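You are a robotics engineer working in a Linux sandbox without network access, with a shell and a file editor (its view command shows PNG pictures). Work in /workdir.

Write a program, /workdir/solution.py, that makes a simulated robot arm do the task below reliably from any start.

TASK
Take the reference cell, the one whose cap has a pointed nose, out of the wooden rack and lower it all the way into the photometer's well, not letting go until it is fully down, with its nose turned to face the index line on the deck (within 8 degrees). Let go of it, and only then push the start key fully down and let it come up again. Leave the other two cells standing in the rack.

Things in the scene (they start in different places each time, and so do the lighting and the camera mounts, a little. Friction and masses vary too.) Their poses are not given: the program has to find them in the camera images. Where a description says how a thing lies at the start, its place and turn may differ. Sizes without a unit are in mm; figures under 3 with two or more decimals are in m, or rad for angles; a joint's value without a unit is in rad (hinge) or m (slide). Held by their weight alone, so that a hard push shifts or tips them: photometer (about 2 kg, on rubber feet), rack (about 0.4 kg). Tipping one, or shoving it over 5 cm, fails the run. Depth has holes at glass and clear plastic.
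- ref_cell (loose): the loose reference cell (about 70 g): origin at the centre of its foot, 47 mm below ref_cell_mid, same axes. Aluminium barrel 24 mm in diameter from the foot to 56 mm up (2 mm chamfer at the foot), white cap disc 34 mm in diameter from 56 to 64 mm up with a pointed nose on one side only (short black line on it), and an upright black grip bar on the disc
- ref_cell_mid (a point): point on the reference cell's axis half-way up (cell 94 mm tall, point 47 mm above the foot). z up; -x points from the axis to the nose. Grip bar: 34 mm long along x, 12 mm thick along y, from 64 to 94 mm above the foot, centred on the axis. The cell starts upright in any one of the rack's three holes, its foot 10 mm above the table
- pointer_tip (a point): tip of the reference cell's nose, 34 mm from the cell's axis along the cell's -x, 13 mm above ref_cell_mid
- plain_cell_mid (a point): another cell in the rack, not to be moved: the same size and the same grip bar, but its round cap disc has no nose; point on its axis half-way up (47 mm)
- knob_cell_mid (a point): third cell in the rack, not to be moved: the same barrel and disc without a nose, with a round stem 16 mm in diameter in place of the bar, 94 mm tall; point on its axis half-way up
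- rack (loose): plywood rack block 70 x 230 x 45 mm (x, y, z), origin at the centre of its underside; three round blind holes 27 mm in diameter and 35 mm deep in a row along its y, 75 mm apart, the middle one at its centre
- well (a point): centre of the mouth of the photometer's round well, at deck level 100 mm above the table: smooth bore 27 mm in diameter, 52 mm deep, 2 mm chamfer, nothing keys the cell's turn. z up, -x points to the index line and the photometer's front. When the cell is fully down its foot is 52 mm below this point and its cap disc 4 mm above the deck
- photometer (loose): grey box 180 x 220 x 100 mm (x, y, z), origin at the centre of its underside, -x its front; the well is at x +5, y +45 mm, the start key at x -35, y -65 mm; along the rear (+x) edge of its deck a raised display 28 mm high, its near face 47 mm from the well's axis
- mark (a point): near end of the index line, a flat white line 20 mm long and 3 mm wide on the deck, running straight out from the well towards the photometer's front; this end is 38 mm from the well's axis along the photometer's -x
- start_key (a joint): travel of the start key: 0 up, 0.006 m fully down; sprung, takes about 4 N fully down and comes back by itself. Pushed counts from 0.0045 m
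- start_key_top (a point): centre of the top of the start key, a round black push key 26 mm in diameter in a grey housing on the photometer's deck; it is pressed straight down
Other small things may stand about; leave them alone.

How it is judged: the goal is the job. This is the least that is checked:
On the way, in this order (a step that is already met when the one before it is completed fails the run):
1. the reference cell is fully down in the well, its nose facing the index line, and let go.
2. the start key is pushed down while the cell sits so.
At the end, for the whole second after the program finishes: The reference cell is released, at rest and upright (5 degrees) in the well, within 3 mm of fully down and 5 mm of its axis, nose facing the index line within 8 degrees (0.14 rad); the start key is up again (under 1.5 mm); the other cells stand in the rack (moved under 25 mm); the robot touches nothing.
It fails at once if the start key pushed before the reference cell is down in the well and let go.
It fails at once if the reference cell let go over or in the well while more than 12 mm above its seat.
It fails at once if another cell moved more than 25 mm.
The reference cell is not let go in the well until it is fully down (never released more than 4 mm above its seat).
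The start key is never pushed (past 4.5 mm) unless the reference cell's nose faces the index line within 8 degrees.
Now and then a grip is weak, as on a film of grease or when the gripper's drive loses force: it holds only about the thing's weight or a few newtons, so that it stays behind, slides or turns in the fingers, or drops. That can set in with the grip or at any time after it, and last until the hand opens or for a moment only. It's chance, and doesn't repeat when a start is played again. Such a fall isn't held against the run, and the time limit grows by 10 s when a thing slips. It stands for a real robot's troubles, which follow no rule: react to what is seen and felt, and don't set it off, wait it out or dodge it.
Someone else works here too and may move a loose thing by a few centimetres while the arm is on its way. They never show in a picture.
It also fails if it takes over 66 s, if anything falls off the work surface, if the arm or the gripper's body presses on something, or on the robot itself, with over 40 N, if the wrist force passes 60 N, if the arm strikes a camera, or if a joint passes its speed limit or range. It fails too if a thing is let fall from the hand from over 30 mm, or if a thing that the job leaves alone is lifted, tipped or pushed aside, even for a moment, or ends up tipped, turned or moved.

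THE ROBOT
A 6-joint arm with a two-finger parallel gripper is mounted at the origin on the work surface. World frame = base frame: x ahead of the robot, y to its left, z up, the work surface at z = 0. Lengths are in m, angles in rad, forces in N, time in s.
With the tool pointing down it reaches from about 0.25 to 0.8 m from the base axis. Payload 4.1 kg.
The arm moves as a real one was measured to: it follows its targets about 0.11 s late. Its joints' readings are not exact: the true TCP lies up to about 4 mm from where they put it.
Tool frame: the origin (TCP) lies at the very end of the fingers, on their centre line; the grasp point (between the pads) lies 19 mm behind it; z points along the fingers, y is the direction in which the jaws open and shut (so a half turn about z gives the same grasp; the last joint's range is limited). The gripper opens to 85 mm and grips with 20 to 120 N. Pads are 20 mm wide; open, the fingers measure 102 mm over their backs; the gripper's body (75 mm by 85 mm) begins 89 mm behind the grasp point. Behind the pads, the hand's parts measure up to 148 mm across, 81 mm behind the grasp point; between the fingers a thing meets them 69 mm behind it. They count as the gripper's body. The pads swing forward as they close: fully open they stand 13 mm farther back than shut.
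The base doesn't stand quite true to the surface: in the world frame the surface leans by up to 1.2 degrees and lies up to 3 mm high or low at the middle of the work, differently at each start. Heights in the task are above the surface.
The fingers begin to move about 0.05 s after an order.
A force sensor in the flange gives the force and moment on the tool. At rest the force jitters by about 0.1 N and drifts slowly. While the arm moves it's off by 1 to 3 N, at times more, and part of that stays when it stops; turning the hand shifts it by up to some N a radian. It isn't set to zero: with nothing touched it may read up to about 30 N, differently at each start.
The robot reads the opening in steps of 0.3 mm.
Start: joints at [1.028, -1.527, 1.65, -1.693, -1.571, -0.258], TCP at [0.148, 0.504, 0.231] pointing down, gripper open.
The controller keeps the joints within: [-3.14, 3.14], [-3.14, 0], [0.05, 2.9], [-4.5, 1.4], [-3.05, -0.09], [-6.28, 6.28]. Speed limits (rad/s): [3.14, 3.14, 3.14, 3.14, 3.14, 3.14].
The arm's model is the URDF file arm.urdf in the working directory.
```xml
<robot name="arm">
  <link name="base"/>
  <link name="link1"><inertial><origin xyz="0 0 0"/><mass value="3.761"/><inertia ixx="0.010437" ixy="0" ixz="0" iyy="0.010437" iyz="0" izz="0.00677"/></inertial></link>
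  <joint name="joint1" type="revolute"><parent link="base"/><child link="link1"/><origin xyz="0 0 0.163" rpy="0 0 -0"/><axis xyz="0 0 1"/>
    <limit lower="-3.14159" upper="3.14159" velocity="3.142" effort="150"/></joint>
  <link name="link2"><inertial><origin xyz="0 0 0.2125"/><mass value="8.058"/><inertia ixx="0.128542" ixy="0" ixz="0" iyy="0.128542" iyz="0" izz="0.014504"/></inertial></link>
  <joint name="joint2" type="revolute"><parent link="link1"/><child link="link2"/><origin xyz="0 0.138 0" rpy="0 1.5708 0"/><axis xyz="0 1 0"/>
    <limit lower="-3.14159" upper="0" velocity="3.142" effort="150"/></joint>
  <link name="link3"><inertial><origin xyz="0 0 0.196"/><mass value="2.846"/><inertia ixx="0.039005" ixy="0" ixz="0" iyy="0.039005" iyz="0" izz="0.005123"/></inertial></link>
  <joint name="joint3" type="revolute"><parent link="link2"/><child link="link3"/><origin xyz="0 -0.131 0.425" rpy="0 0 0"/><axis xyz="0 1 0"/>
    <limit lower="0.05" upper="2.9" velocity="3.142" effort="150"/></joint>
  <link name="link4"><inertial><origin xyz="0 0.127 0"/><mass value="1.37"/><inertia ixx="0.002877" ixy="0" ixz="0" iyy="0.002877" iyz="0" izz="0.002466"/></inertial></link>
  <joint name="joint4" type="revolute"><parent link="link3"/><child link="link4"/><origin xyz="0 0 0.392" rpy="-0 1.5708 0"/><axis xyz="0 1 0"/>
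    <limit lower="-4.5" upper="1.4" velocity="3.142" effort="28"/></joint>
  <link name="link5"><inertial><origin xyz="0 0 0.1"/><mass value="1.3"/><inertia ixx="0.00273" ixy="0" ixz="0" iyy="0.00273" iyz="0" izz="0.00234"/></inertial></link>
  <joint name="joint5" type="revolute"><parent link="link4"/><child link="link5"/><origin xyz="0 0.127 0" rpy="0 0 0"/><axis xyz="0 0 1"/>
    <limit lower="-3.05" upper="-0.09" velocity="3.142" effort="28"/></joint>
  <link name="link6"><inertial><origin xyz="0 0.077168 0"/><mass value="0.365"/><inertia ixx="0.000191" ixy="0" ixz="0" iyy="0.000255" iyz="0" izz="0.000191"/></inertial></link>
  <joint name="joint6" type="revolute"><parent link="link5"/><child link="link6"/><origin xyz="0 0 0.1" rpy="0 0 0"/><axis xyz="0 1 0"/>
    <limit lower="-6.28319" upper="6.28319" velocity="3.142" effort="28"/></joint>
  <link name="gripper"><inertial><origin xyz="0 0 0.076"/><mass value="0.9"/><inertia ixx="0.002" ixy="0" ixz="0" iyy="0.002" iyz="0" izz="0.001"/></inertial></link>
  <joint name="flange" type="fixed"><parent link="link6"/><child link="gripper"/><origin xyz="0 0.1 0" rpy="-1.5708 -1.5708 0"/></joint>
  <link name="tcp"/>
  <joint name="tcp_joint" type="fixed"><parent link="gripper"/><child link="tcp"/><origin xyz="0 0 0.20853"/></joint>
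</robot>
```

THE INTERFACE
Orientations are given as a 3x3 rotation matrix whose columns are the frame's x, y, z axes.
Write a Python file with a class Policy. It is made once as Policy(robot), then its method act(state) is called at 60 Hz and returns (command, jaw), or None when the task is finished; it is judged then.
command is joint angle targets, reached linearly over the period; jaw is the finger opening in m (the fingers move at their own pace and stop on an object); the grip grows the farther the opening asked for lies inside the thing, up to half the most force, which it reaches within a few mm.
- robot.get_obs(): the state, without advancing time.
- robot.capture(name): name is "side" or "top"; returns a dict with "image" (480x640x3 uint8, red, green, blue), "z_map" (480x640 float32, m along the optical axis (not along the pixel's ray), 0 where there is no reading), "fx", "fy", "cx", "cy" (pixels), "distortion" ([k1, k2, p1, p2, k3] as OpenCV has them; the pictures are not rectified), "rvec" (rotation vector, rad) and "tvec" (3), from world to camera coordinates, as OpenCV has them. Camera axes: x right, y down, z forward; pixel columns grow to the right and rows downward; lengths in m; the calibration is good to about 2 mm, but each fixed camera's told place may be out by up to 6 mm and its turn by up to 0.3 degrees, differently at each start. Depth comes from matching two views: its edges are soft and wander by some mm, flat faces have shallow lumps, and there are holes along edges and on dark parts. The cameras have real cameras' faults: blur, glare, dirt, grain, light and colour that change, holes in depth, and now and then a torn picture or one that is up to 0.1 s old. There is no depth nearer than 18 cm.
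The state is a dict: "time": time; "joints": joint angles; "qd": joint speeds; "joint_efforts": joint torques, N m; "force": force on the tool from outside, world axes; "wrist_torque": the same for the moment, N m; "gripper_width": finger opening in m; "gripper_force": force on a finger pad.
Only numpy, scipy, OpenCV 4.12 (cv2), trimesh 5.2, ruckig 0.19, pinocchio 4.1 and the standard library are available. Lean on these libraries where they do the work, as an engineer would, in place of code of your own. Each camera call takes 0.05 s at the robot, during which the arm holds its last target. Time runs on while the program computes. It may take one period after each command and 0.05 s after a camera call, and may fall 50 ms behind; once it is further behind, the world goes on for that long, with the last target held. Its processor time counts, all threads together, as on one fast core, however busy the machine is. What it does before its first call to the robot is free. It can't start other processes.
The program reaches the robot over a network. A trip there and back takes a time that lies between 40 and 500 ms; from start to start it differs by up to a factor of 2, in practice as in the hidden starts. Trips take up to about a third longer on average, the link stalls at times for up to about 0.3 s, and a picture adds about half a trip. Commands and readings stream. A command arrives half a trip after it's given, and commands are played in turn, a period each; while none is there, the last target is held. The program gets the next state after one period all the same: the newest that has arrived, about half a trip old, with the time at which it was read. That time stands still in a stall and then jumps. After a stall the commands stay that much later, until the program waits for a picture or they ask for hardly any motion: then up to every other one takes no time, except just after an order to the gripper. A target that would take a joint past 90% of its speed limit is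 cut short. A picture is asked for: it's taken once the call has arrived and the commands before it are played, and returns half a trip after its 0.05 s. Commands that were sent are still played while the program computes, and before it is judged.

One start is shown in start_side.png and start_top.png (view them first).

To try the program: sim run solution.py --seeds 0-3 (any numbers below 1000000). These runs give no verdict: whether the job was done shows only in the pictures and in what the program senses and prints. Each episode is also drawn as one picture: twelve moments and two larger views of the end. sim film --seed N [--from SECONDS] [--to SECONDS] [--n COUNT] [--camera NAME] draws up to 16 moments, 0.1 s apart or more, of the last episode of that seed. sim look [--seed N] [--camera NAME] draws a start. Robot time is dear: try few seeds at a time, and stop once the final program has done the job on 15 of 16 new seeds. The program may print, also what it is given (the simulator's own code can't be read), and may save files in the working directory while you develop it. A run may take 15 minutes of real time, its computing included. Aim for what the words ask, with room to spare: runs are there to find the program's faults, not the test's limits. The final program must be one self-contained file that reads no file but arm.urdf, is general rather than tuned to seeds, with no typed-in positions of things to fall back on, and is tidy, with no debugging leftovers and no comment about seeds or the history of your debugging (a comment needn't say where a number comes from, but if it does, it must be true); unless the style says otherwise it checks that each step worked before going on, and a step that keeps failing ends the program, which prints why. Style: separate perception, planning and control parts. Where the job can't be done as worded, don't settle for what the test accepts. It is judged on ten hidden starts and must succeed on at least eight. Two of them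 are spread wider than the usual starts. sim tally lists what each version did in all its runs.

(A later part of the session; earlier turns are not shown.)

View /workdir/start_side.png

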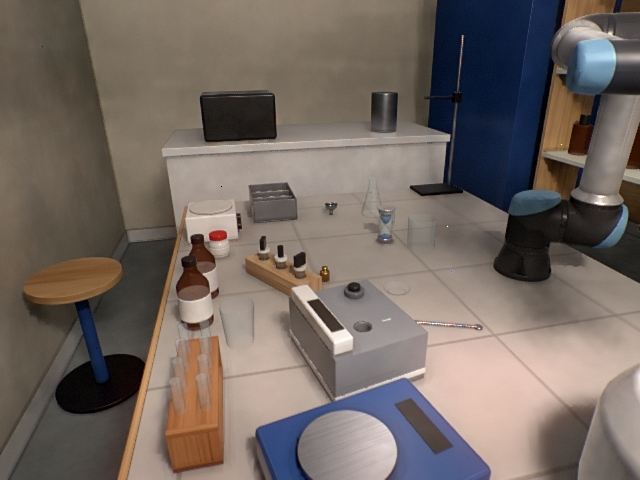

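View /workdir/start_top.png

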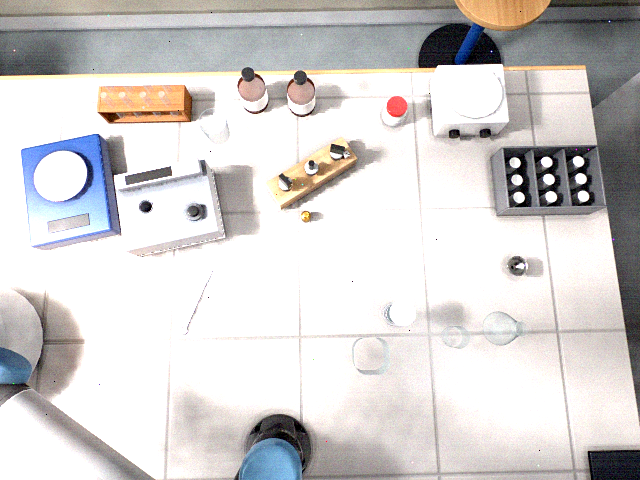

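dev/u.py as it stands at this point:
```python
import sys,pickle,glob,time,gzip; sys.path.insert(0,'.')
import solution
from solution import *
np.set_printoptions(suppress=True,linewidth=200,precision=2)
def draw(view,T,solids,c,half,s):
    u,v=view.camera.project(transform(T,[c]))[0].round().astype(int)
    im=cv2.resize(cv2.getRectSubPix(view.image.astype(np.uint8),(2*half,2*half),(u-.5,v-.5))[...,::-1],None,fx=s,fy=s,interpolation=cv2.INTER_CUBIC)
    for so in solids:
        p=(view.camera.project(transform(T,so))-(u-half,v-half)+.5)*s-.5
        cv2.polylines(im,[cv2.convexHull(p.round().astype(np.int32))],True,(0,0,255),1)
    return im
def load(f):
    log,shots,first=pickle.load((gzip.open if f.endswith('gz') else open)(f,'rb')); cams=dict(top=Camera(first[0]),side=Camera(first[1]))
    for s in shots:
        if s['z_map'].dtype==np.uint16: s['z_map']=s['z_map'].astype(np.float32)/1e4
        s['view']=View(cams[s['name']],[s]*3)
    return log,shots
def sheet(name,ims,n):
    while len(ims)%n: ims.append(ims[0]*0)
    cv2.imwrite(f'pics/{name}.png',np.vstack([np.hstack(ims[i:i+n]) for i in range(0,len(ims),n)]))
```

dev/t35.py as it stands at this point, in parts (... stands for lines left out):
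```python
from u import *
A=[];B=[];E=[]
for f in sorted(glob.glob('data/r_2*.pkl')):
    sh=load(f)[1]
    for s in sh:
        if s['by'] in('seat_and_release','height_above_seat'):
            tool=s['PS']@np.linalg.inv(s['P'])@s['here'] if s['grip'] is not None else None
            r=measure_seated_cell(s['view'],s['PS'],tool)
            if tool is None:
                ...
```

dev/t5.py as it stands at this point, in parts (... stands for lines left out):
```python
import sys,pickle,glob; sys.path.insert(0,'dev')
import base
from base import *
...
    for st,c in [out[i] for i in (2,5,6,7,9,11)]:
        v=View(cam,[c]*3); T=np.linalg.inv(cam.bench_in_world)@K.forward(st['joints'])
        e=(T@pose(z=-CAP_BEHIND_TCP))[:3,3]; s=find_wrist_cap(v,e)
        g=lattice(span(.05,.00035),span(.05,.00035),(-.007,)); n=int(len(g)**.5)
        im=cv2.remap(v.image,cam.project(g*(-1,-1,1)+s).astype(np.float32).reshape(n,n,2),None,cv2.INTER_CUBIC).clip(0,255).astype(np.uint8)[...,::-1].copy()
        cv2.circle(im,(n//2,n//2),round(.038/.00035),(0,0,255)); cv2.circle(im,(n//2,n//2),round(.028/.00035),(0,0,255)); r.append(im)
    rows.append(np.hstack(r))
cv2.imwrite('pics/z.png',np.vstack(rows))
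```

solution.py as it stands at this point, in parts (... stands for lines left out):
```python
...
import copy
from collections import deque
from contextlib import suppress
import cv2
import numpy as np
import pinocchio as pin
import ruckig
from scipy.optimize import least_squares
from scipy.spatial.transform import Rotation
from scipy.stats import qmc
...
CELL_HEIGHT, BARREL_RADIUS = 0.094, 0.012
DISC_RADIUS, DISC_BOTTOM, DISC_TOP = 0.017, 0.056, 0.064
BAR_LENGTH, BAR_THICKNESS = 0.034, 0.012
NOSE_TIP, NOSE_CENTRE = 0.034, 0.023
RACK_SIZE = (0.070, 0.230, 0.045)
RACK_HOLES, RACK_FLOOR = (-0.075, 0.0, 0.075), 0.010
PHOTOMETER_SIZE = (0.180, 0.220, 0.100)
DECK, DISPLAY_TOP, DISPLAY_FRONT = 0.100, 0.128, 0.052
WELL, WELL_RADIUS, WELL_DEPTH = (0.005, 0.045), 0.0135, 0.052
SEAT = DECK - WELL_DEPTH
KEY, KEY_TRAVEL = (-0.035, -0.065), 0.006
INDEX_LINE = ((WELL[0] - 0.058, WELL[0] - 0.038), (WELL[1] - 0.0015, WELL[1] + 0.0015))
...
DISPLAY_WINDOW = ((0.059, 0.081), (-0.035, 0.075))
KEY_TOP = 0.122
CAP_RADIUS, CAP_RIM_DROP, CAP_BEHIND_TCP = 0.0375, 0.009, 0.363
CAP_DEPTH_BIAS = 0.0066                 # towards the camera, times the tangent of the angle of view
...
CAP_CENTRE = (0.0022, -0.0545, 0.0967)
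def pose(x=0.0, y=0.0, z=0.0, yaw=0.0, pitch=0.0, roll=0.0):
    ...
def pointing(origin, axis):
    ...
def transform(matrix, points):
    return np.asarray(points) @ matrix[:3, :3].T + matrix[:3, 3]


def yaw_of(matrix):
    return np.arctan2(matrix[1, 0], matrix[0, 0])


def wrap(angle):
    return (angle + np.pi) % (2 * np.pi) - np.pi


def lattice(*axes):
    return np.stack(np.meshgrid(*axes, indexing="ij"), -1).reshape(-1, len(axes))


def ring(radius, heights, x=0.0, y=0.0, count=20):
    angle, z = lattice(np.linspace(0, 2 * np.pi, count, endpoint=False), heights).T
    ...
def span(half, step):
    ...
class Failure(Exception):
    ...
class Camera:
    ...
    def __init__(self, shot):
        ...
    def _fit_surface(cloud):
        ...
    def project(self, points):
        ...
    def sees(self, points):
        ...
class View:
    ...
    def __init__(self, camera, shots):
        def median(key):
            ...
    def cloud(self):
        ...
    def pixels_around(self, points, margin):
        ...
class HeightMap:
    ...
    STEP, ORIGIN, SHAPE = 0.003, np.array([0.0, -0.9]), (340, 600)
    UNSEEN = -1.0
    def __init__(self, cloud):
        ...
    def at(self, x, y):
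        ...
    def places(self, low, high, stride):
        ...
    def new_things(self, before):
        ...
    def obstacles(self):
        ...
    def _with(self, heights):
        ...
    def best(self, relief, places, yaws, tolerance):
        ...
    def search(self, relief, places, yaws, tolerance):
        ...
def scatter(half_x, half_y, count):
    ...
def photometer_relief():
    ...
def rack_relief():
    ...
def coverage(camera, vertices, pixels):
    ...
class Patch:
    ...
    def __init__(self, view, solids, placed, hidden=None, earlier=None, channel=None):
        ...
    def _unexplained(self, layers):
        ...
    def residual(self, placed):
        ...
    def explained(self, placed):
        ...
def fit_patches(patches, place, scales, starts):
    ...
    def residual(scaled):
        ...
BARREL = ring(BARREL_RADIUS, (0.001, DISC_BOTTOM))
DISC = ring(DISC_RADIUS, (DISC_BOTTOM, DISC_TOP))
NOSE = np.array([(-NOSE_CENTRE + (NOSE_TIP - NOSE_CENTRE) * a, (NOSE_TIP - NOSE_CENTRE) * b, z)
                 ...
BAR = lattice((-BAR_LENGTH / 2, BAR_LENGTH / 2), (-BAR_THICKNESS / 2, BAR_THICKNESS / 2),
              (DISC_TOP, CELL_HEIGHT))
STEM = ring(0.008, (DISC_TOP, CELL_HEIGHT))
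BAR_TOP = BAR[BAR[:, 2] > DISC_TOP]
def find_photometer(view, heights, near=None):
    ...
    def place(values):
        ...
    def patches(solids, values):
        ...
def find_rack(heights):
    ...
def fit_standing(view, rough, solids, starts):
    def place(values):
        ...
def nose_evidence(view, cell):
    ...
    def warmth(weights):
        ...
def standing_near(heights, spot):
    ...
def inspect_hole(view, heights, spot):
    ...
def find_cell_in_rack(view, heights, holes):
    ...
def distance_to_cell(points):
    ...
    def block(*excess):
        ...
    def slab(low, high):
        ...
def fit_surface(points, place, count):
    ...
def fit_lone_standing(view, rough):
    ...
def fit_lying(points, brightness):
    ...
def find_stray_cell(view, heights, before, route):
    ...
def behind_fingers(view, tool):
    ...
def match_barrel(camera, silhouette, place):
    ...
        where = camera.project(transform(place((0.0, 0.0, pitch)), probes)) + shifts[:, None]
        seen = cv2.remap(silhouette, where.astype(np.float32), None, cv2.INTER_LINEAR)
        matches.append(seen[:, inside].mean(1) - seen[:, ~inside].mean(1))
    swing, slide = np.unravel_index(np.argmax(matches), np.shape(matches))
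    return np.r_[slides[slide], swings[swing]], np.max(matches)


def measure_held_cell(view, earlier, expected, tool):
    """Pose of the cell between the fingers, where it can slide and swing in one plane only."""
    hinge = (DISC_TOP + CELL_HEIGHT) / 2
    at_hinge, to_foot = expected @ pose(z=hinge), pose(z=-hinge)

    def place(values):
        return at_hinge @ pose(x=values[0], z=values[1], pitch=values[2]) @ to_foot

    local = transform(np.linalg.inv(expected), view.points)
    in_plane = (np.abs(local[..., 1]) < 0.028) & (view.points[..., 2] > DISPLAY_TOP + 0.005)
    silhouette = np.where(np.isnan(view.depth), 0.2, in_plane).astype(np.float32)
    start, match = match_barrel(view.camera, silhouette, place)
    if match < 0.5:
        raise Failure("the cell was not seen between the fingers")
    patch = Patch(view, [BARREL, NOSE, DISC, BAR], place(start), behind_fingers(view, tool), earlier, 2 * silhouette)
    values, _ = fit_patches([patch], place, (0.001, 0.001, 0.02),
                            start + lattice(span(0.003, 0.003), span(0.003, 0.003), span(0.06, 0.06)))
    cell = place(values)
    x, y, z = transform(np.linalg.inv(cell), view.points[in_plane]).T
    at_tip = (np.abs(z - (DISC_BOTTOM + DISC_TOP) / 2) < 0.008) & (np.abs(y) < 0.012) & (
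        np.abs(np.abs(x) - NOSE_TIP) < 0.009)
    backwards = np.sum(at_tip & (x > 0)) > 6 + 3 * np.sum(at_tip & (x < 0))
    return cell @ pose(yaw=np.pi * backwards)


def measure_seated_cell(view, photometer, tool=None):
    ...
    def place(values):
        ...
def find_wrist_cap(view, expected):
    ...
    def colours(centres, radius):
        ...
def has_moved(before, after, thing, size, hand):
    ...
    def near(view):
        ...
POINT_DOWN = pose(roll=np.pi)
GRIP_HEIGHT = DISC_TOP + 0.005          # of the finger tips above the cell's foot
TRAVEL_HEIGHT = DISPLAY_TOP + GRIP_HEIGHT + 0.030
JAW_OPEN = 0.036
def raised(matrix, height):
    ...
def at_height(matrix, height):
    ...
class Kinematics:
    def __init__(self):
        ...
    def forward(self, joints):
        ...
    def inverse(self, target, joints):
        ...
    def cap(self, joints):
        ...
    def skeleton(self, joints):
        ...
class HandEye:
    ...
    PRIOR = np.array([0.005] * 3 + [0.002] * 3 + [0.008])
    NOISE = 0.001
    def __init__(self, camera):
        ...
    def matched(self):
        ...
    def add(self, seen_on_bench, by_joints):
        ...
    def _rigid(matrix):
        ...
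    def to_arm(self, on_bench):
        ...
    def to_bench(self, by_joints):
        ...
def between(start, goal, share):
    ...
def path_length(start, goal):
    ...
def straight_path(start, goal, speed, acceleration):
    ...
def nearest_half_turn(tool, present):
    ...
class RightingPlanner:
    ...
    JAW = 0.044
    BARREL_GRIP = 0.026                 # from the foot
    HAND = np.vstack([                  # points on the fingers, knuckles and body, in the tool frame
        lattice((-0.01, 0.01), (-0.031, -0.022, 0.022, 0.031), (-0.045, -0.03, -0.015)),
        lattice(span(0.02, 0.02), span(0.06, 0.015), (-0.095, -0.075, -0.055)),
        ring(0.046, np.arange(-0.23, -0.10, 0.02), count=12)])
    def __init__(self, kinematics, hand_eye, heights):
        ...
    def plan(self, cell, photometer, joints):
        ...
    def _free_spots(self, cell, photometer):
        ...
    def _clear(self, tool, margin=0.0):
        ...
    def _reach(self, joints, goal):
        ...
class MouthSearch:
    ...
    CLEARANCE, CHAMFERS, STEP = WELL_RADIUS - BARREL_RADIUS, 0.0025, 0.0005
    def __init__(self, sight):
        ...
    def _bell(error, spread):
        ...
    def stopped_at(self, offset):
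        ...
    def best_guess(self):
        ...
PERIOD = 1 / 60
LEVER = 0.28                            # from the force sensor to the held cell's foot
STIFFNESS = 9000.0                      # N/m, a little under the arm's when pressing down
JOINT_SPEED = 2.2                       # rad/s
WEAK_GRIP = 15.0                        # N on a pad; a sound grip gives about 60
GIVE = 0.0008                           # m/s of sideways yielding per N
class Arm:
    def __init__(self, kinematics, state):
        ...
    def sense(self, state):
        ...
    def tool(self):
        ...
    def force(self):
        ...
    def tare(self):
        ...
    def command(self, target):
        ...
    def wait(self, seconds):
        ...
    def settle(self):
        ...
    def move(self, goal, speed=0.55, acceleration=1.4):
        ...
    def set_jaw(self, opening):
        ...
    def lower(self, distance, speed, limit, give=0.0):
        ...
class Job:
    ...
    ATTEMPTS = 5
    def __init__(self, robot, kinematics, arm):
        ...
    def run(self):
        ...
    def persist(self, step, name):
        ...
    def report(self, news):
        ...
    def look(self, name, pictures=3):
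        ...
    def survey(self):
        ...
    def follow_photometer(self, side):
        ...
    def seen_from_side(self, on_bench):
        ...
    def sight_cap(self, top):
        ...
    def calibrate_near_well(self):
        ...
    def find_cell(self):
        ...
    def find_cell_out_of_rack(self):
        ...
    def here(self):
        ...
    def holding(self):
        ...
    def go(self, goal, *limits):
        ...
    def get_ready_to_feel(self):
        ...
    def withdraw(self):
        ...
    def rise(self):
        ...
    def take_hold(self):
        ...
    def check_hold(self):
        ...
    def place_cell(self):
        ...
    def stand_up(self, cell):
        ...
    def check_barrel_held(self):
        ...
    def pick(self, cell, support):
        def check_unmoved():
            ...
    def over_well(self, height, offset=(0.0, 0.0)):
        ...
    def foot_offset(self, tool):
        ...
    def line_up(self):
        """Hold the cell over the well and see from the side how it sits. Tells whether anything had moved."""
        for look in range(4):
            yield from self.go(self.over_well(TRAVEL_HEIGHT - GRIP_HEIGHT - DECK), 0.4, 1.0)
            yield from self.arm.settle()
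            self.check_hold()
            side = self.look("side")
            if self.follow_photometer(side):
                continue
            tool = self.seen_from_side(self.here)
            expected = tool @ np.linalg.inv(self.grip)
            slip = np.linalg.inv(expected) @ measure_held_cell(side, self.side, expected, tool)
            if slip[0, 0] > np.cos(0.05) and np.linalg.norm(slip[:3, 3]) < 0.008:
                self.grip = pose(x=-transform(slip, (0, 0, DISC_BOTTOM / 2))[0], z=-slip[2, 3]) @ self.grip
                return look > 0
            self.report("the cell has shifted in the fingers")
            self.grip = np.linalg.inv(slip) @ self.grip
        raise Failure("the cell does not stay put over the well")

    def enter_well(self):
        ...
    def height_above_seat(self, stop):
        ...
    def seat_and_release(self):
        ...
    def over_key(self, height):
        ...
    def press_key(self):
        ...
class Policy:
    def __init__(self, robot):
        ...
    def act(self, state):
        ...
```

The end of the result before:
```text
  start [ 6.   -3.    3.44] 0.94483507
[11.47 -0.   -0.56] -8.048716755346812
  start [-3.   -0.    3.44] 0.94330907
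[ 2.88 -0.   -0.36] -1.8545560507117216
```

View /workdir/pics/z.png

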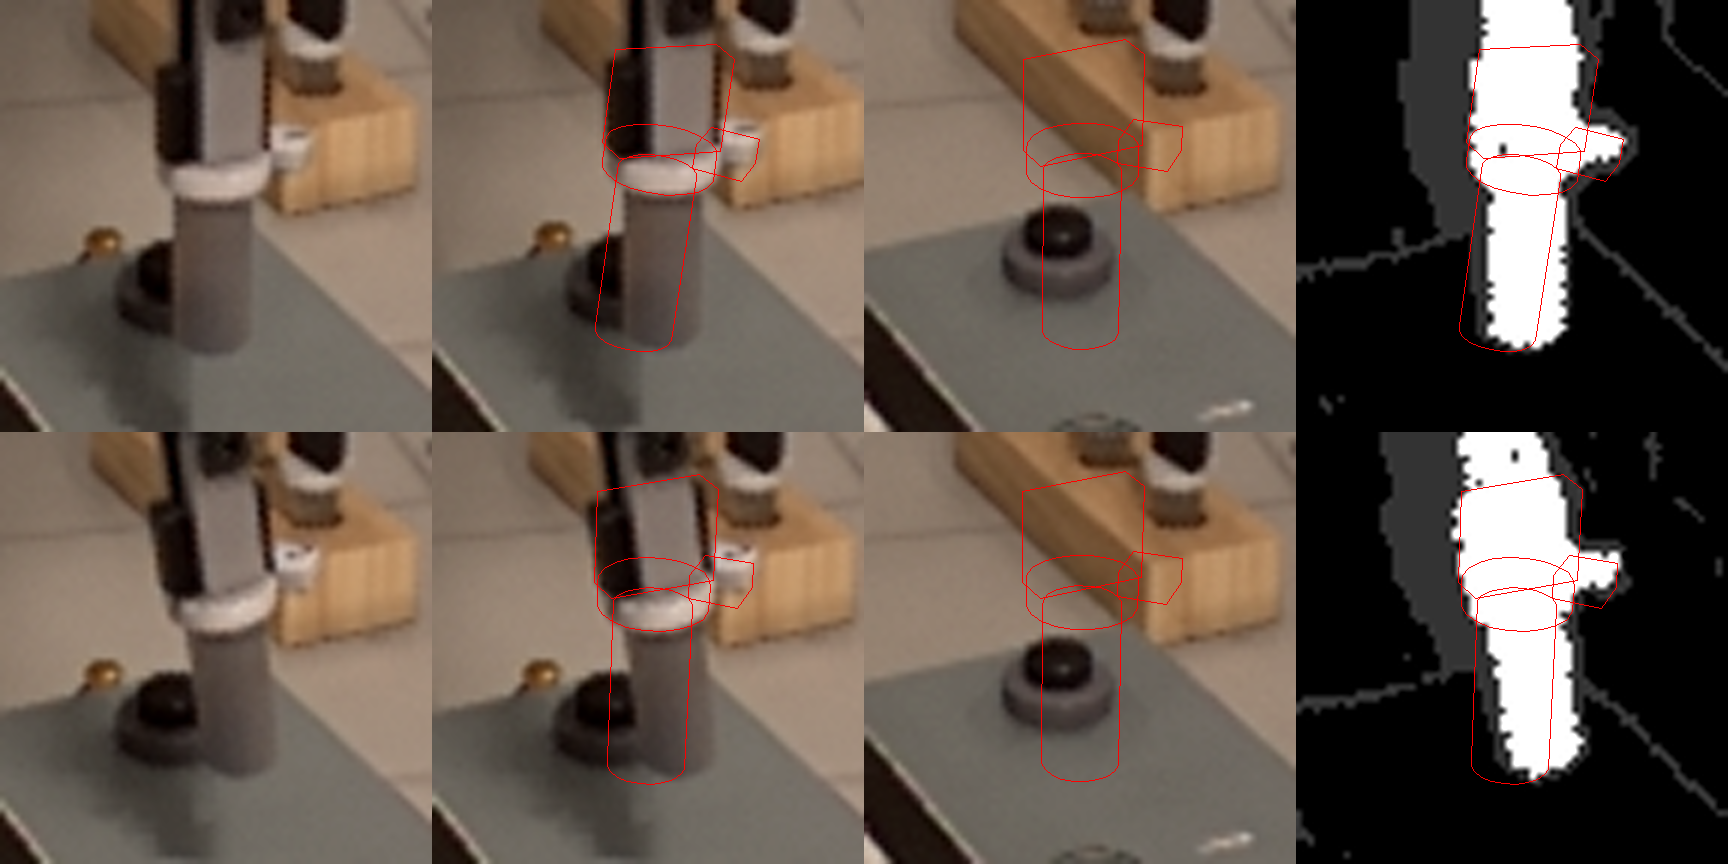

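```bash
cd /workdir && cat > dev/t37.py <<'E'
from u import *
import inspect
base=inspect.getsource(measure_held_cell)
D=[]
for f in sorted(glob.glob('data/r_2*.pkl')):
    sh=load(f)[1]
    for i,s in enumerate(sh):
        if s['by']=='survey' and s['name']=='side': sv=s['view']
        if s['by']=='line_up':
            PS=find_photometer(s['view'],HeightMap(s['view'].cloud()),s['PS'])
            if np.linalg.norm((PS-s['PS'])[:3,3])>.003: continue
            tool=s['PS']@np.linalg.inv(s['P'])@s['here']; ex=tool@np.linalg.inv(s['grip'])
            try: measure_held_cell(s['view'],sv,ex,tool)
            except Failure: continue
            D.append((f[7:16],s['view'],sv,ex,tool))
pickle.dump(D,open('/tmp/held.pkl','wb'))
V={'w2':base,'w5':base.replace('2 * silhouette','5 * silhouette'),'w10':base.replace('2 * silhouette','10 * silhouette'),'w100':base.replace('2 * silhouette','100 * silhouette'),
'w100n':base.replace('earlier, 2 * silhouette','None, 100 * silhouette'),'w5n':base.replace('earlier, 2 * silhouette','None, 5 * silhouette')}
print(list(V))
for n,v,sv,ex,tool in D:
    row=[]
    for k,src in V.items():
        g=dict(vars(solution)); exec(src,g); d=np.linalg.inv(ex)@g['measure_held_cell'](v,sv,ex,tool)
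        row.append('%5.1f %5.1f %5.1f'%(transform(d,(0,0,.028))[0]*1e3,d[2,3]*1e3,np.degrees(np.arcsin(d[0,2]))))
    print(n,' | '.join(row))
E
python dev/t37.py
```

```text
['w2', 'w5', 'w10', 'w100', 'w100n', 'w5n']
217687977   4.6  -1.5  -0.5 |   4.7  -1.4  -0.5 |   4.7  -1.1  -0.6 |   4.7  -0.1  -0.6 |   4.7  -0.1  -0.6 |   4.8  -1.4  -0.6
217687977   0.6  -1.5  -0.1 |   0.5  -1.4  -0.0 |   0.4  -1.2   0.1 |   0.3  -0.7   0.1 |   0.3  -0.7   0.1 |   0.6  -1.3  -0.1
217939216   2.8  -2.8   0.3 |   3.0  -2.8   0.0 |   3.3  -2.5  -0.3 |   3.6  -2.1  -0.6 |   3.6  -2.1  -0.6 |   3.1  -2.7  -0.0
217950613   1.9  -3.4   1.2 |   2.3  -3.3   0.7 |   2.8  -2.9   0.1 |   3.1  -1.9  -0.3 |   3.1  -1.9  -0.3 |   2.4  -3.3   0.6
217952118   0.1  -1.8   0.2 |   0.1  -1.8   0.1 |   0.2  -2.0  -0.0 |   0.2  -2.3  -0.3 |   0.2  -2.3  -0.3 |   0.1  -1.9   0.0
217960460   0.6  -2.8  -0.0 |   0.7  -2.8  -0.1 |   0.9  -2.8  -0.4 |   1.7  -2.7  -0.9 |   1.8  -2.7  -0.9 |   1.0  -2.7  -0.5
218966632  -2.7  -2.4   1.0 |  -2.5  -2.5   0.9 |  -2.2  -2.5   0.7 |  -1.9  -2.8   1.1 |  -2.0  -2.8   1.1 |  -2.2  -2.5   0.5
218966632  -2.7  -0.2   1.3 |  -2.5  -0.2   1.1 |  -2.2  -0.3   0.8 |  -1.9  -0.4   0.6 |  -1.9  -0.4   0.6 |  -1.9  -0.2   0.5
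218984205   4.3  -3.0  -0.9 |   4.3  -2.9  -0.7 |   4.3  -2.7  -0.3 |   4.5  -2.3   0.3 |   4.5  -2.4   0.3 |   4.4  -2.8  -0.7
218984205   5.5   0.8  -1.2 |   5.7   0.8  -1.4 |   5.9   0.9  -1.7 |   6.4   1.4  -2.0 |   6.5   1.4  -2.0 |   6.2   0.9  -1.8
218986787  -0.9  -2.1  -1.5 |  -0.5  -2.0  -1.6 |  -0.1  -1.6  -1.3 |   0.3  -1.0  -0.9 |   0.3  -1.0  -0.8 |  -0.2  -1.9  -1.6
219001884  -0.2  -2.0   0.0 |  -0.1  -2.0  -0.1 |   0.2  -1.9  -0.3 |   0.4  -1.5  -0.6 |   0.4  -1.5  -0.5 |   0.2  -1.9  -0.2
219001884   0.2  -6.1  -0.3 |   0.3  -6.1  -0.4 |   0.4  -6.0  -0.5 |   0.5  -6.0  -0.6 |   0.6  -6.0  -0.6 |   0.4  -6.1  -0.3
219868628  -4.2 -15.2   0.5 |  -4.0 -15.2   0.4 |  -3.8 -15.1   0.3 |  -3.4 -15.1   0.5 |  -3.4 -15.2   0.5 |  -4.0 -15.1   0.3
219868628   0.1   0.0  -0.3 |   0.2   0.0  -0.4 |   0.5   0.0  -0.7 |   1.4   0.1  -1.1 |   1.4   0.1  -1.2 |   0.1   0.1  -0.3
219869397   1.1 -13.4  -0.5 |   1.3 -13.4  -0.5 |   1.4 -13.4  -0.5 |   1.6 -13.7   0.2 |   1.6 -13.7   0.2 |   1.6 -13.4  -0.7
219869397  -0.7  -0.5   0.3 |  -0.6  -0.5   0.2 |  -0.5  -0.5   0.1 |  -0.4  -0.4   0.3 |  -0.4  -0.4   0.4 |  -0.4  -0.5   0.1
219869455  11.3  -3.1 -12.6 |  11.5  -2.9 -12.7 |  11.7  -2.7 -12.8 |  11.8  -2.1 -12.7 |  11.7  -2.2 -12.6 |  11.9  -2.7 -13.3
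219869455   0.7  -0.2   0.2 |   0.8  -0.1   0.3 |   1.1   0.2   0.4 |   1.3   0.7   0.8 |   1.3   0.7   0.8 |   0.8  -0.1   0.2
219889756  -7.5  -3.6   7.3 |  -7.4  -3.6   7.1 |  -7.2  -3.6   7.0 |  -7.0  -3.3   7.1 |  -7.0  -3.3   7.1 |  -7.3  -3.6   7.0
219889756  -0.6  -0.5   0.0 |  -0.6  -0.5   0.0 |  -0.5  -0.3   0.0 |  -0.3   0.2   0.2 |  -0.3   0.2   0.2 |  -0.3  -0.5  -0.3
220129634   0.6   0.7  -0.2 |   0.7   0.9  -0.1 |   0.9   1.1   0.2 |   1.1   1.3   0.6 |   1.2   1.3   0.6 |   0.8   1.0  -0.2
220134380  -0.9  -1.9   0.1 |  -0.9  -1.7   0.2 |  -0.9  -1.2   0.4 |  -0.8  -0.5   0.5 |  -0.8  -0.5   0.5 |  -1.2  -1.6   0.5
221120875   1.7  -1.0  -0.4 |   1.8  -0.9  -0.5 |   1.9  -0.6  -0.6 |   2.3   0.1  -0.8 |   2.3   0.2  -0.8 |   1.4  -0.9   0.2
221135772   0.2  -1.1  -0.2 |   0.2  -1.0  -0.2 |   0.3  -0.9  -0.0 |   0.4  -0.9   0.5 |   0.4  -0.9   0.5 |   0.4  -1.1  -0.7
221135772  -0.2  -0.3   0.0 |  -0.1  -0.2   0.0 |   0.1  -0.0   0.0 |   0.4   0.5   0.8 |   0.3   0.5   0.8 |   0.6  -0.3  -1.1
221859184  -0.0  -0.7   0.5 |   0.1  -0.6   0.4 |   0.4  -0.2   0.2 |   0.8   1.0  -0.2 |   0.8   1.0  -0.3 |   0.5  -0.5  -0.1
221859184   0.2   0.1  -0.3 |   0.2   0.2  -0.2 |   0.2   0.3   0.0 |   0.3   0.8   0.7 |   0.2   0.8   0.6 |   0.1   0.2  -0.1
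221859184   0.1   0.0  -0.3 |   0.1   0.1  -0.2 |   0.1   0.3   0.1 |   0.1   0.6   0.6 |   0.2   0.6   0.6 |  -0.0   0.2  -0.2
222149712   2.0   3.0   0.1 |   2.0   3.1   0.1 |   2.0   3.4   0.1 |   2.2   4.0  -0.1 |   2.3   4.1  -0.2 |   2.4   3.4  -0.1
222158874  -2.2  -1.2   0.5 |  -2.1  -1.1   0.3 |  -1.8  -0.8   0.1 |  -1.3   0.2  -0.3 |  -1.3   0.2  -0.4 |  -1.6  -1.0  -0.1
222158874   0.2  -0.0   0.0 |   0.2   0.1   0.1 |   0.2   0.2   0.3 |   0.4   0.7   0.7 |   0.3   0.6   0.7 |   0.1   0.1   0.1
222184466  -0.1  -3.0  -0.2 |  -0.1  -3.0  -0.2 |  -0.0  -2.9  -0.1 |   0.1  -2.7   0.2 |   0.0  -2.7   0.2 |  -0.5  -2.9   0.2
222411219  -1.4  -0.8   0.3 |  -1.2  -0.7   0.2 |  -1.0  -0.5   0.2 |  -0.7  -0.1   0.5 |  -0.7  -0.1   0.5 |   0.5  -1.0  -2.2
222411852   1.7  -0.6   0.0 |   1.8  -0.5  -0.0 |   1.8  -0.4  -0.2 |   2.0  -0.1  -0.5 |   1.9  -0.1  -0.5 |   1.4  -0.4   0.3
222885572   7.5  -0.6  -8.0 |   5.0  -0.5  -4.9 |   2.0  -0.4  -0.8 |   1.5  -0.5  -0.1 |   1.5  -0.5  -0.1 |   2.4  -0.7  -2.3
222885572   2.0  -0.4  -1.9 |  -4.3   0.5   5.9 |  -5.0   0.9   7.1 |  -5.1   1.3   7.8 |  -5.1   1.4   7.8 |  -4.5   0.5   5.9
222885572   0.6  -0.4  -2.4 |  -6.6   0.9   6.6 |  -7.0   1.3   7.5 |  -7.0   1.6   8.0 |  -7.0   1.6   8.0 |  -6.9   0.9   6.7
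```

```bash
cd /workdir && python - <<'E'
exec(open('dev/ed.py').read())
rep('''    """Pose of the cell between the fingers, where it can slide and swing in one plane only."""
''','''    """Pose of the cell between the fingers, where it can slide and swing in one plane only.

    Its silhouette in the depth counts for more than its colours, which things behind it can mislead.
    """
''')
rep("earlier, 2 * silhouette)","earlier, 12 * silhouette)")
save()
E
awk 'length>120' solution.py; sim run solution.py --seeds 500-503
```

```text
seed 500: ran (37.59 s, 2.3 s of it while the program computed)
  peaks (forces smoothed over 0.04 s; joint_speed as a share of its limit): {'wrist_N': 17.03, 'joint_speed': 0.63}; upsets: ['photometer was moved 22 mm at 15.6 s']
  printed:
    17.1 s: the photometer has been moved
    29.1 s: the cell is let go, seen 0.6 mm above its seat and 2.7 degrees off the line
    35.4 s: the key went down 6.1 mm and is up again
seed 501: ran (32.32 s, 2.73 s of it while the program computed)
  peaks (forces smoothed over 0.04 s; joint_speed as a share of its limit): {'wrist_N': 15.33, 'joint_speed': 0.68}
  printed:
    24.7 s: the cell is let go, seen 0.3 mm above its seat and -0.1 degrees off the line
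    30.2 s: the key went down 5.5 mm and is up again
seed 502: ran (35.01 s, 2.92 s of it while the program computed)
  peaks (forces smoothed over 0.04 s; joint_speed as a share of its limit): {'wrist_N': 13.93, 'joint_speed': 0.36}; upsets: ['photometer was moved 20 mm at 3.9 s']
  printed:
    15.6 s: the photometer has been moved
    26.9 s: the cell is let go, seen 0.5 mm above its seat and -1.4 degrees off the line
    32.8 s: the key went down 6.1 mm and is up again
seed 503: ran (34.62 s, 2.32 s of it while the program computed)
  peaks (forces smoothed over 0.04 s; joint_speed as a share of its limit): {'wrist_N': 19.38, 'joint_speed': 0.36}
  printed:
    26.0 s: the cell is let go, seen -0.2 mm above its seat and 2.0 degrees off the line
    32.4 s: the key went down 6.0 mm and is up again
seed 500 drawn, picture: /workdir/pics/film_76_500.png
seed 501 drawn, picture: /workdir/pics/film_76_501.png
seed 502 drawn, picture: /workdir/pics/film_76_502.png
seed 503 drawn, picture: /workdir/pics/film_76_503.png
4 run
```

```bash
cd /workdir && sim run solution.py --seeds 504-507
```

```text
seed 504: ran (33.52 s, 1.92 s of it while the program computed)
  peaks (forces smoothed over 0.04 s; joint_speed as a share of its limit): {'wrist_N': 19.96, 'joint_speed': 0.61}
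  printed:
    25.4 s: the cell is let go, seen -0.7 mm above its seat and -2.2 degrees off the line
    31.3 s: the key went down 6.1 mm and is up again
seed 505: ran (32.17 s, 2.32 s of it while the program computed)
  peaks (forces smoothed over 0.04 s; joint_speed as a share of its limit): {'wrist_N': 15.42, 'joint_speed': 0.67}
  printed:
    24.2 s: the cell is let go, seen -0.5 mm above its seat and -1.2 degrees off the line
    30.0 s: the key went down 6.1 mm and is up again
seed 506: ran (38.38 s, 2.09 s of it while the program computed)
  peaks (forces smoothed over 0.04 s; joint_speed as a share of its limit): {'wrist_N': 20.62, 'joint_speed': 0.43}; upsets: ['photometer was moved 34 mm at 15.7 s']
  printed:
    17.5 s: the photometer has been moved
    30.0 s: the cell is let go, seen -0.4 mm above its seat and 2.6 degrees off the line
    36.2 s: the key went down 5.6 mm and is up again
seed 507: ran (31.72 s, 1.46 s of it while the program computed)
  peaks (forces smoothed over 0.04 s; joint_speed as a share of its limit): {'wrist_N': 19.32, 'joint_speed': 0.66}
  printed:
    24.0 s: the cell is let go, seen 0.2 mm above its seat and 1.1 degrees off the line
    29.6 s: the key went down 6.1 mm and is up again
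seed 504 drawn, picture: /workdir/pics/film_80_504.png
seed 505 drawn, picture: /workdir/pics/film_80_505.png
seed 506 drawn, picture: /workdir/pics/film_80_506.png
seed 507 drawn, picture: /workdir/pics/film_80_507.png
4 run
```

```bash
cd /workdir && sim run solution.py --seeds 508-511
```

View /workdir/pics/film_80_506.png

```text
seed 508: ran (47.28 s, 2.48 s of it while the program computed)
  peaks (forces smoothed over 0.04 s; joint_speed as a share of its limit): {'wrist_N': 19.35, 'joint_speed': 0.48}; upsets: ['photometer was moved 34 mm at 16.4 s']
  printed:
    17.8 s: the photometer has been moved
    38.8 s: the cell is let go, seen 0.7 mm above its seat and -2.9 degrees off the line
    45.1 s: the key went down 6.1 mm and is up again
seed 509: ran (32.12 s, 1.48 s of it while the program computed)
  peaks (forces smoothed over 0.04 s; joint_speed as a share of its limit): {'wrist_N': 17.19, 'joint_speed': 0.68}
  printed:
    24.5 s: the cell is let go, seen 0.4 mm above its seat and 0.6 degrees off the line
    30.0 s: the key went down 6.1 mm and is up again
seed 510: ran (31.37 s, 1.55 s of it while the program computed)
  peaks (forces smoothed over 0.04 s; joint_speed as a share of its limit): {'wrist_N': 16.65, 'joint_speed': 0.69}
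  printed:
    23.7 s: the cell is let go, seen 0.1 mm above its seat and -0.7 degrees off the line
    29.2 s: the key went down 6.0 mm and is up again
seed 511: ran (32.91 s, 1.77 s of it while the program computed)
  peaks (forces smoothed over 0.04 s; joint_speed as a share of its limit): {'wrist_N': 14.44, 'joint_speed': 0.36}
  printed:
    24.7 s: the cell is let go, seen 1.3 mm above its seat and -0.8 degrees off the line
    30.8 s: the key went down 5.4 mm and is up again
seed 508 drawn, picture: /workdir/pics/film_84_508.png
seed 509 drawn, picture: /workdir/pics/film_84_509.png
seed 510 drawn, picture: /workdir/pics/film_84_510.png
seed 511 drawn, picture: /workdir/pics/film_84_511.png
4 run
```

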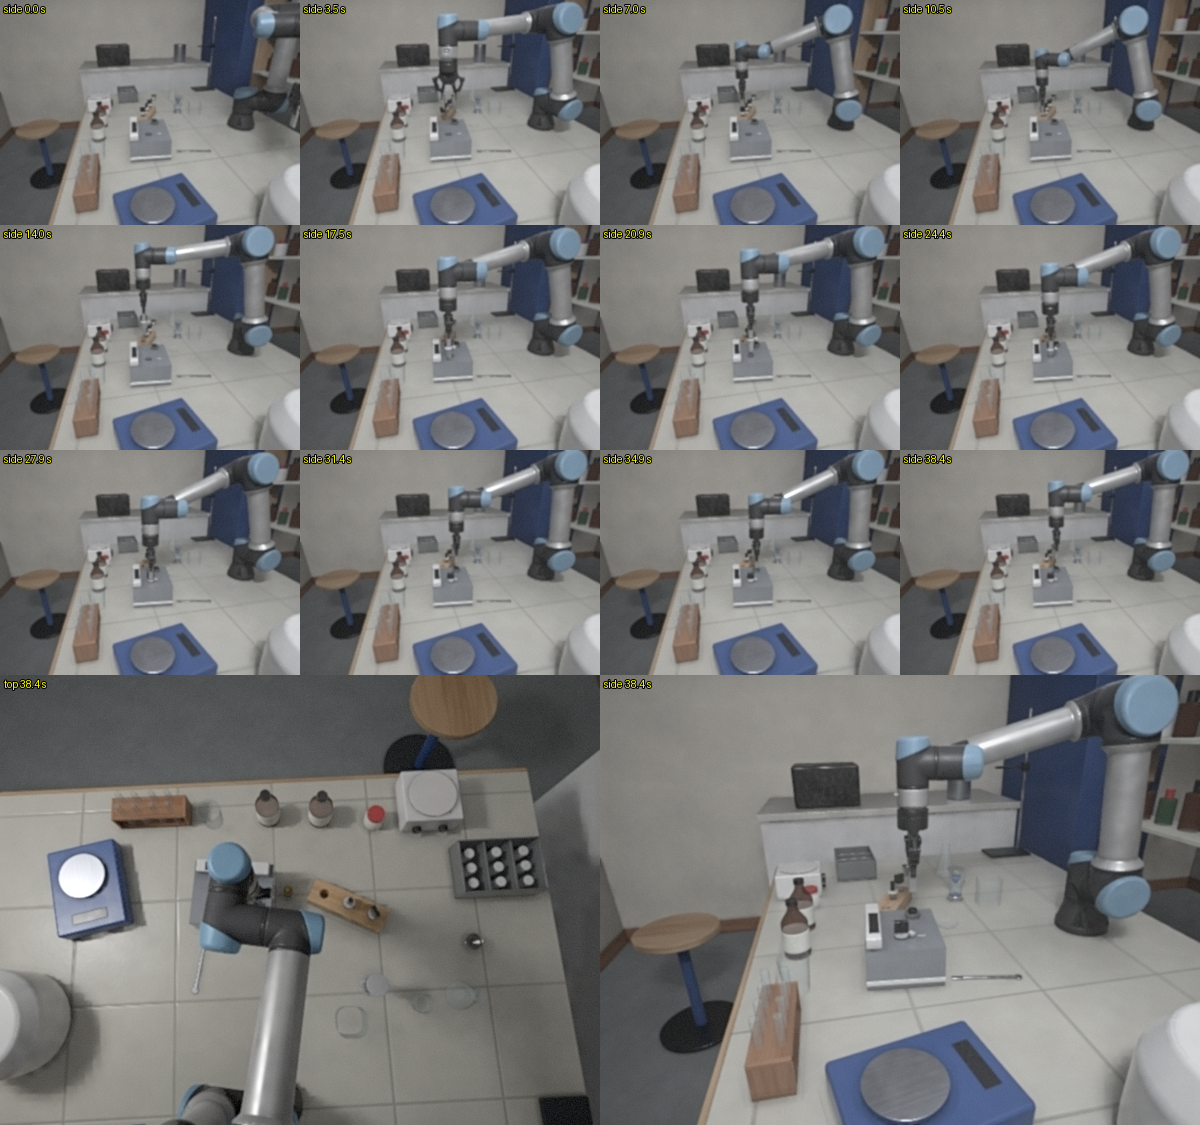

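```bash
cd /workdir && sim run solution.py --seeds 512-515
```

View /workdir/pics/film_84_508.png

```text
seed 512: ran (33.14 s, 2.12 s of it while the program computed)
  peaks (forces smoothed over 0.04 s; joint_speed as a share of its limit): {'wrist_N': 17.96, 'joint_speed': 0.47}
  printed:
    24.9 s: the cell is let go, seen 0.9 mm above its seat and -0.5 degrees off the line
    31.0 s: the key went down 6.0 mm and is up again
seed 513: ran (33.6 s, 1.51 s of it while the program computed)
  peaks (forces smoothed over 0.04 s; joint_speed as a share of its limit): {'wrist_N': 16.27, 'joint_speed': 0.48}; upsets: ['photometer was moved 31 mm at 3.4 s']
  printed:
    14.0 s: the photometer has been moved
    25.4 s: the cell is let go, seen 0.9 mm above its seat and -3.4 degrees off the line
    31.4 s: the key went down 6.1 mm and is up again
seed 514: ran (32.14 s, 1.97 s of it while the program computed)
  peaks (forces smoothed over 0.04 s; joint_speed as a share of its limit): {'wrist_N': 18.83, 'joint_speed': 0.61}
  printed:
    23.9 s: the cell is let go, seen -0.5 mm above its seat and 0.9 degrees off the line
    29.9 s: the key went down 6.1 mm and is up again
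seed 515: ran (33.4 s, 2.13 s of it while the program computed)
  peaks (forces smoothed over 0.04 s; joint_speed as a share of its limit): {'wrist_N': 19.8, 'joint_speed': 0.68}
  printed:
    25.2 s: the cell is let go, seen 1.0 mm above its seat and -1.3 degrees off the line
    31.2 s: the key went down 6.1 mm and is up again
seed 512 drawn, picture: /workdir/pics/film_88_512.png
seed 513 drawn, picture: /workdir/pics/film_88_513.png
seed 514 drawn, picture: /workdir/pics/film_88_514.png
seed 515 drawn, picture: /workdir/pics/film_88_515.png
4 run
```

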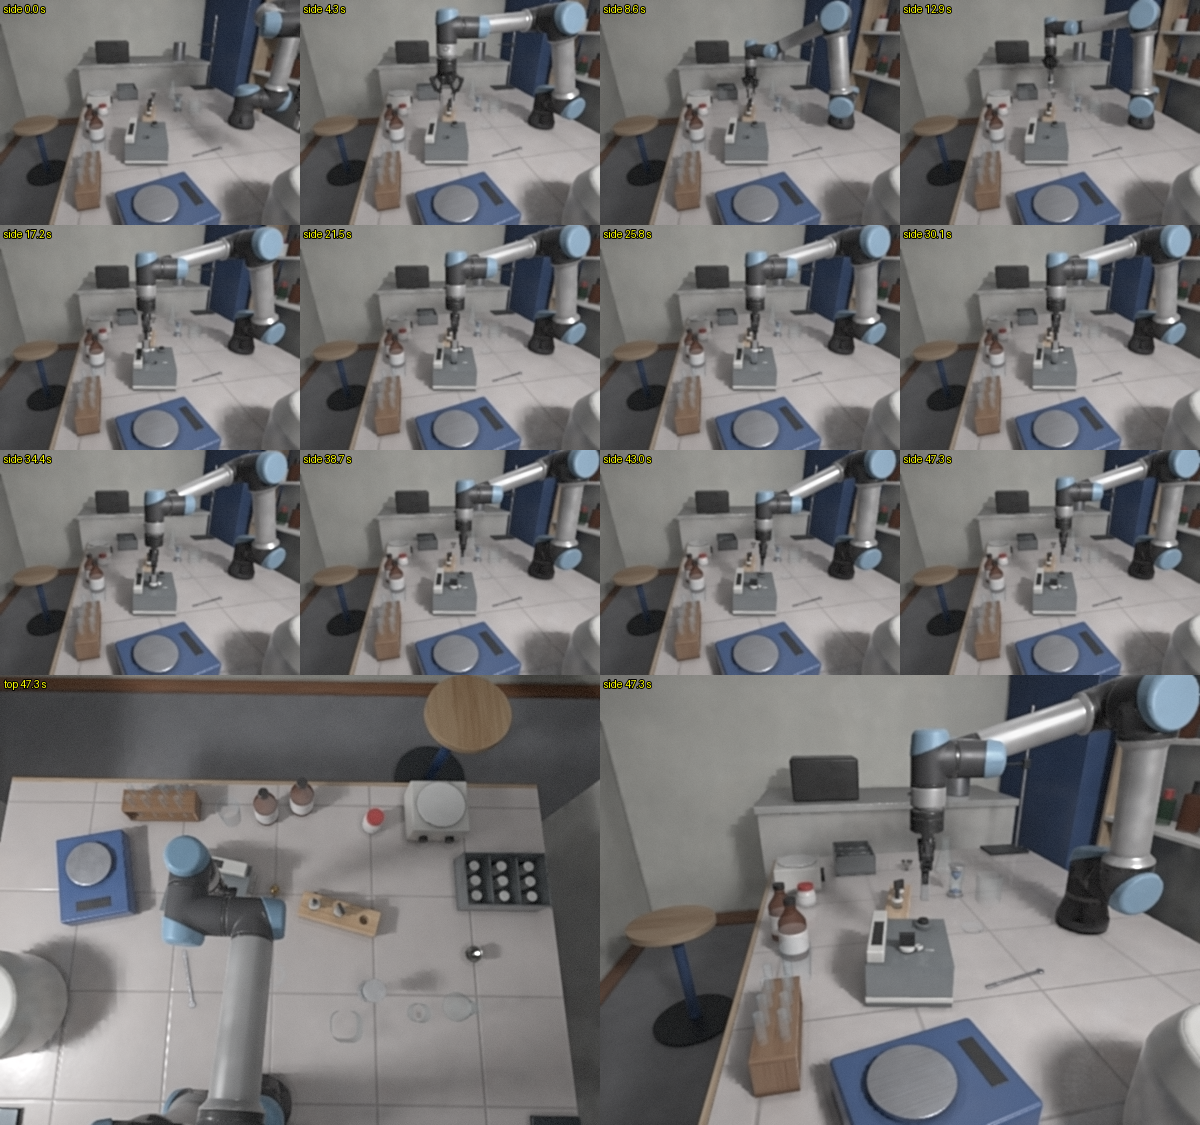

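```bash
cd /workdir && python - <<'E'
import cv2,glob,numpy as np,re,collections
ims=[]
for k in range(500,516):
    im=cv2.imread(glob.glob(f'pics/film_*_{k}.png')[0])[850:1030,820:1020]
    im=cv2.resize(im,None,fx=2,fy=2,interpolation=cv2.INTER_CUBIC); cv2.putText(im,str(k),(5,20),0,.7,(0,0,255),2); ims.append(im)
cv2.imwrite('pics/z.png',np.vstack([np.hstack(ims[i:i+4]) for i in range(0,16,4)]))
s=open('solution.py').read(); c=collections.Counter(re.findall(r'[A-Za-z_]\w*',s))
import ast
names={n.name for n in ast.walk(ast.parse(s)) if isinstance(n,(ast.FunctionDef,ast.ClassDef))}|{n.id for n in ast.walk(ast.parse(s)) if isinstance(n,ast.Name)}
print([n for n in names if c[n]<2], len(s.splitlines()))
E
grep -n -i "seed\|debug\|pickle\|open(" solution.py; sim tally | tail -12
```

View /workdir/pics/z.png

```text
['Policy', 'Exception', 'wrap', 'act'] 1308
version 12, dev/testslip.py: 4 runs, on seeds 12-15; peak wrist force 22 N, highest fall 0 mm, largest shift of a thing to be left alone 0 mm
version 13, dev/teststay.py: 2 runs, on seeds 14-15; peak wrist force 19 N, highest fall 12 mm, largest shift of a thing to be left alone 0 mm
version 14, solution.py: 8 runs, on seeds 100-107; peak wrist force 23 N, highest fall 0 mm, largest shift of a thing to be left alone 0 mm
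version 15, dev/test2.py: 3 runs, on seeds 100-102; peak wrist force 19 N, highest fall 0 mm, largest shift of a thing to be left alone 0 mm
version 16, solution.py: 4 runs, on seeds 200-203; peak wrist force 21 N, highest fall 0 mm, largest shift of a thing to be left alone 0 mm
version 17, dev/test2.py: 1 runs, on seeds 203; peak wrist force 17 N, highest fall 0 mm, largest shift of a thing to be left alone 0 mm
version 18, dev/testaim.py: 3 runs, on seeds 201-203; peak wrist force 21 N, highest fall 0 mm, largest shift of a thing to be left alone 1 mm
version 19, solution.py: 4 runs, on seeds 300-303; peak wrist force 22 N, highest fall 0 mm, largest shift of a thing to be left alone 0 mm
version 20, dev/testend.py: 2 runs, on seeds 301-302; peak wrist force 11 N, highest fall 0 mm, largest shift of a thing to be left alone 0 mm
version 21, solution.py: 4 runs, on seeds 400-403; peak wrist force 22 N, highest fall 0 mm, largest shift of a thing to be left alone 0 mm
version 22, dev/test2.py: 1 runs, on seeds 403; peak wrist force 15 N, highest fall 0 mm, largest shift of a thing to be left alone 0 mm
version 23, solution.py as it stands: 16 runs, on seeds 500-515; peak wrist force 21 N, highest fall 0 mm, largest shift of a thing to be left alone 0 mm
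```

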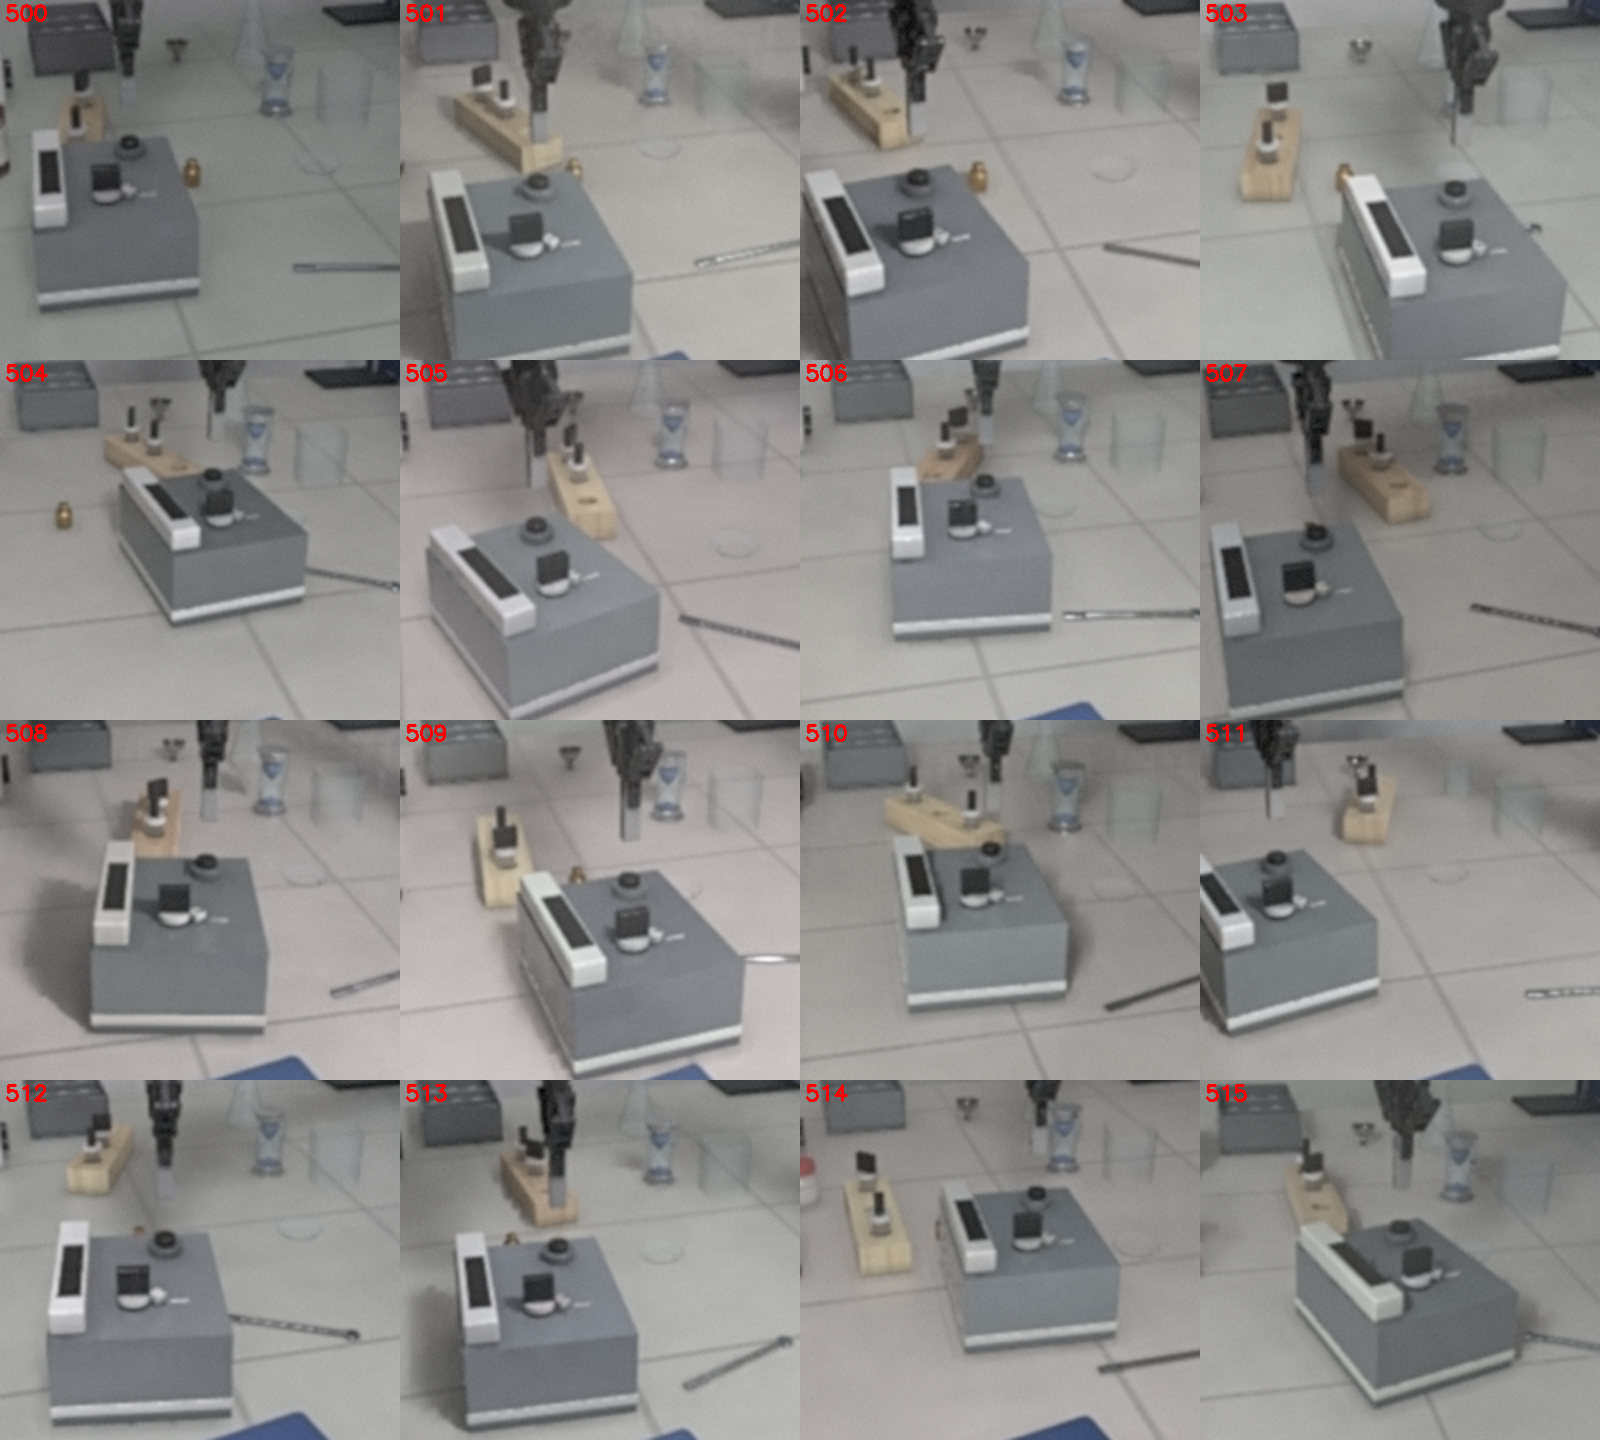

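```bash
cd /workdir && cp solution.py dev/validated.py && python - <<'E'
exec(open('dev/ed.py').read())
between('def wrap(angle):','def lattice(','')
open('solution.py','w').write(s)
E
diff dev/validated.py solution.py; grep -c "wrap" solution.py; python -c "import solution; solution.Policy(None); print('ok')"
```

```text
66,69d65
< def wrap(angle):
<     return (angle + np.pi) % (2 * np.pi) - np.pi
< 
< 
0
ok
```

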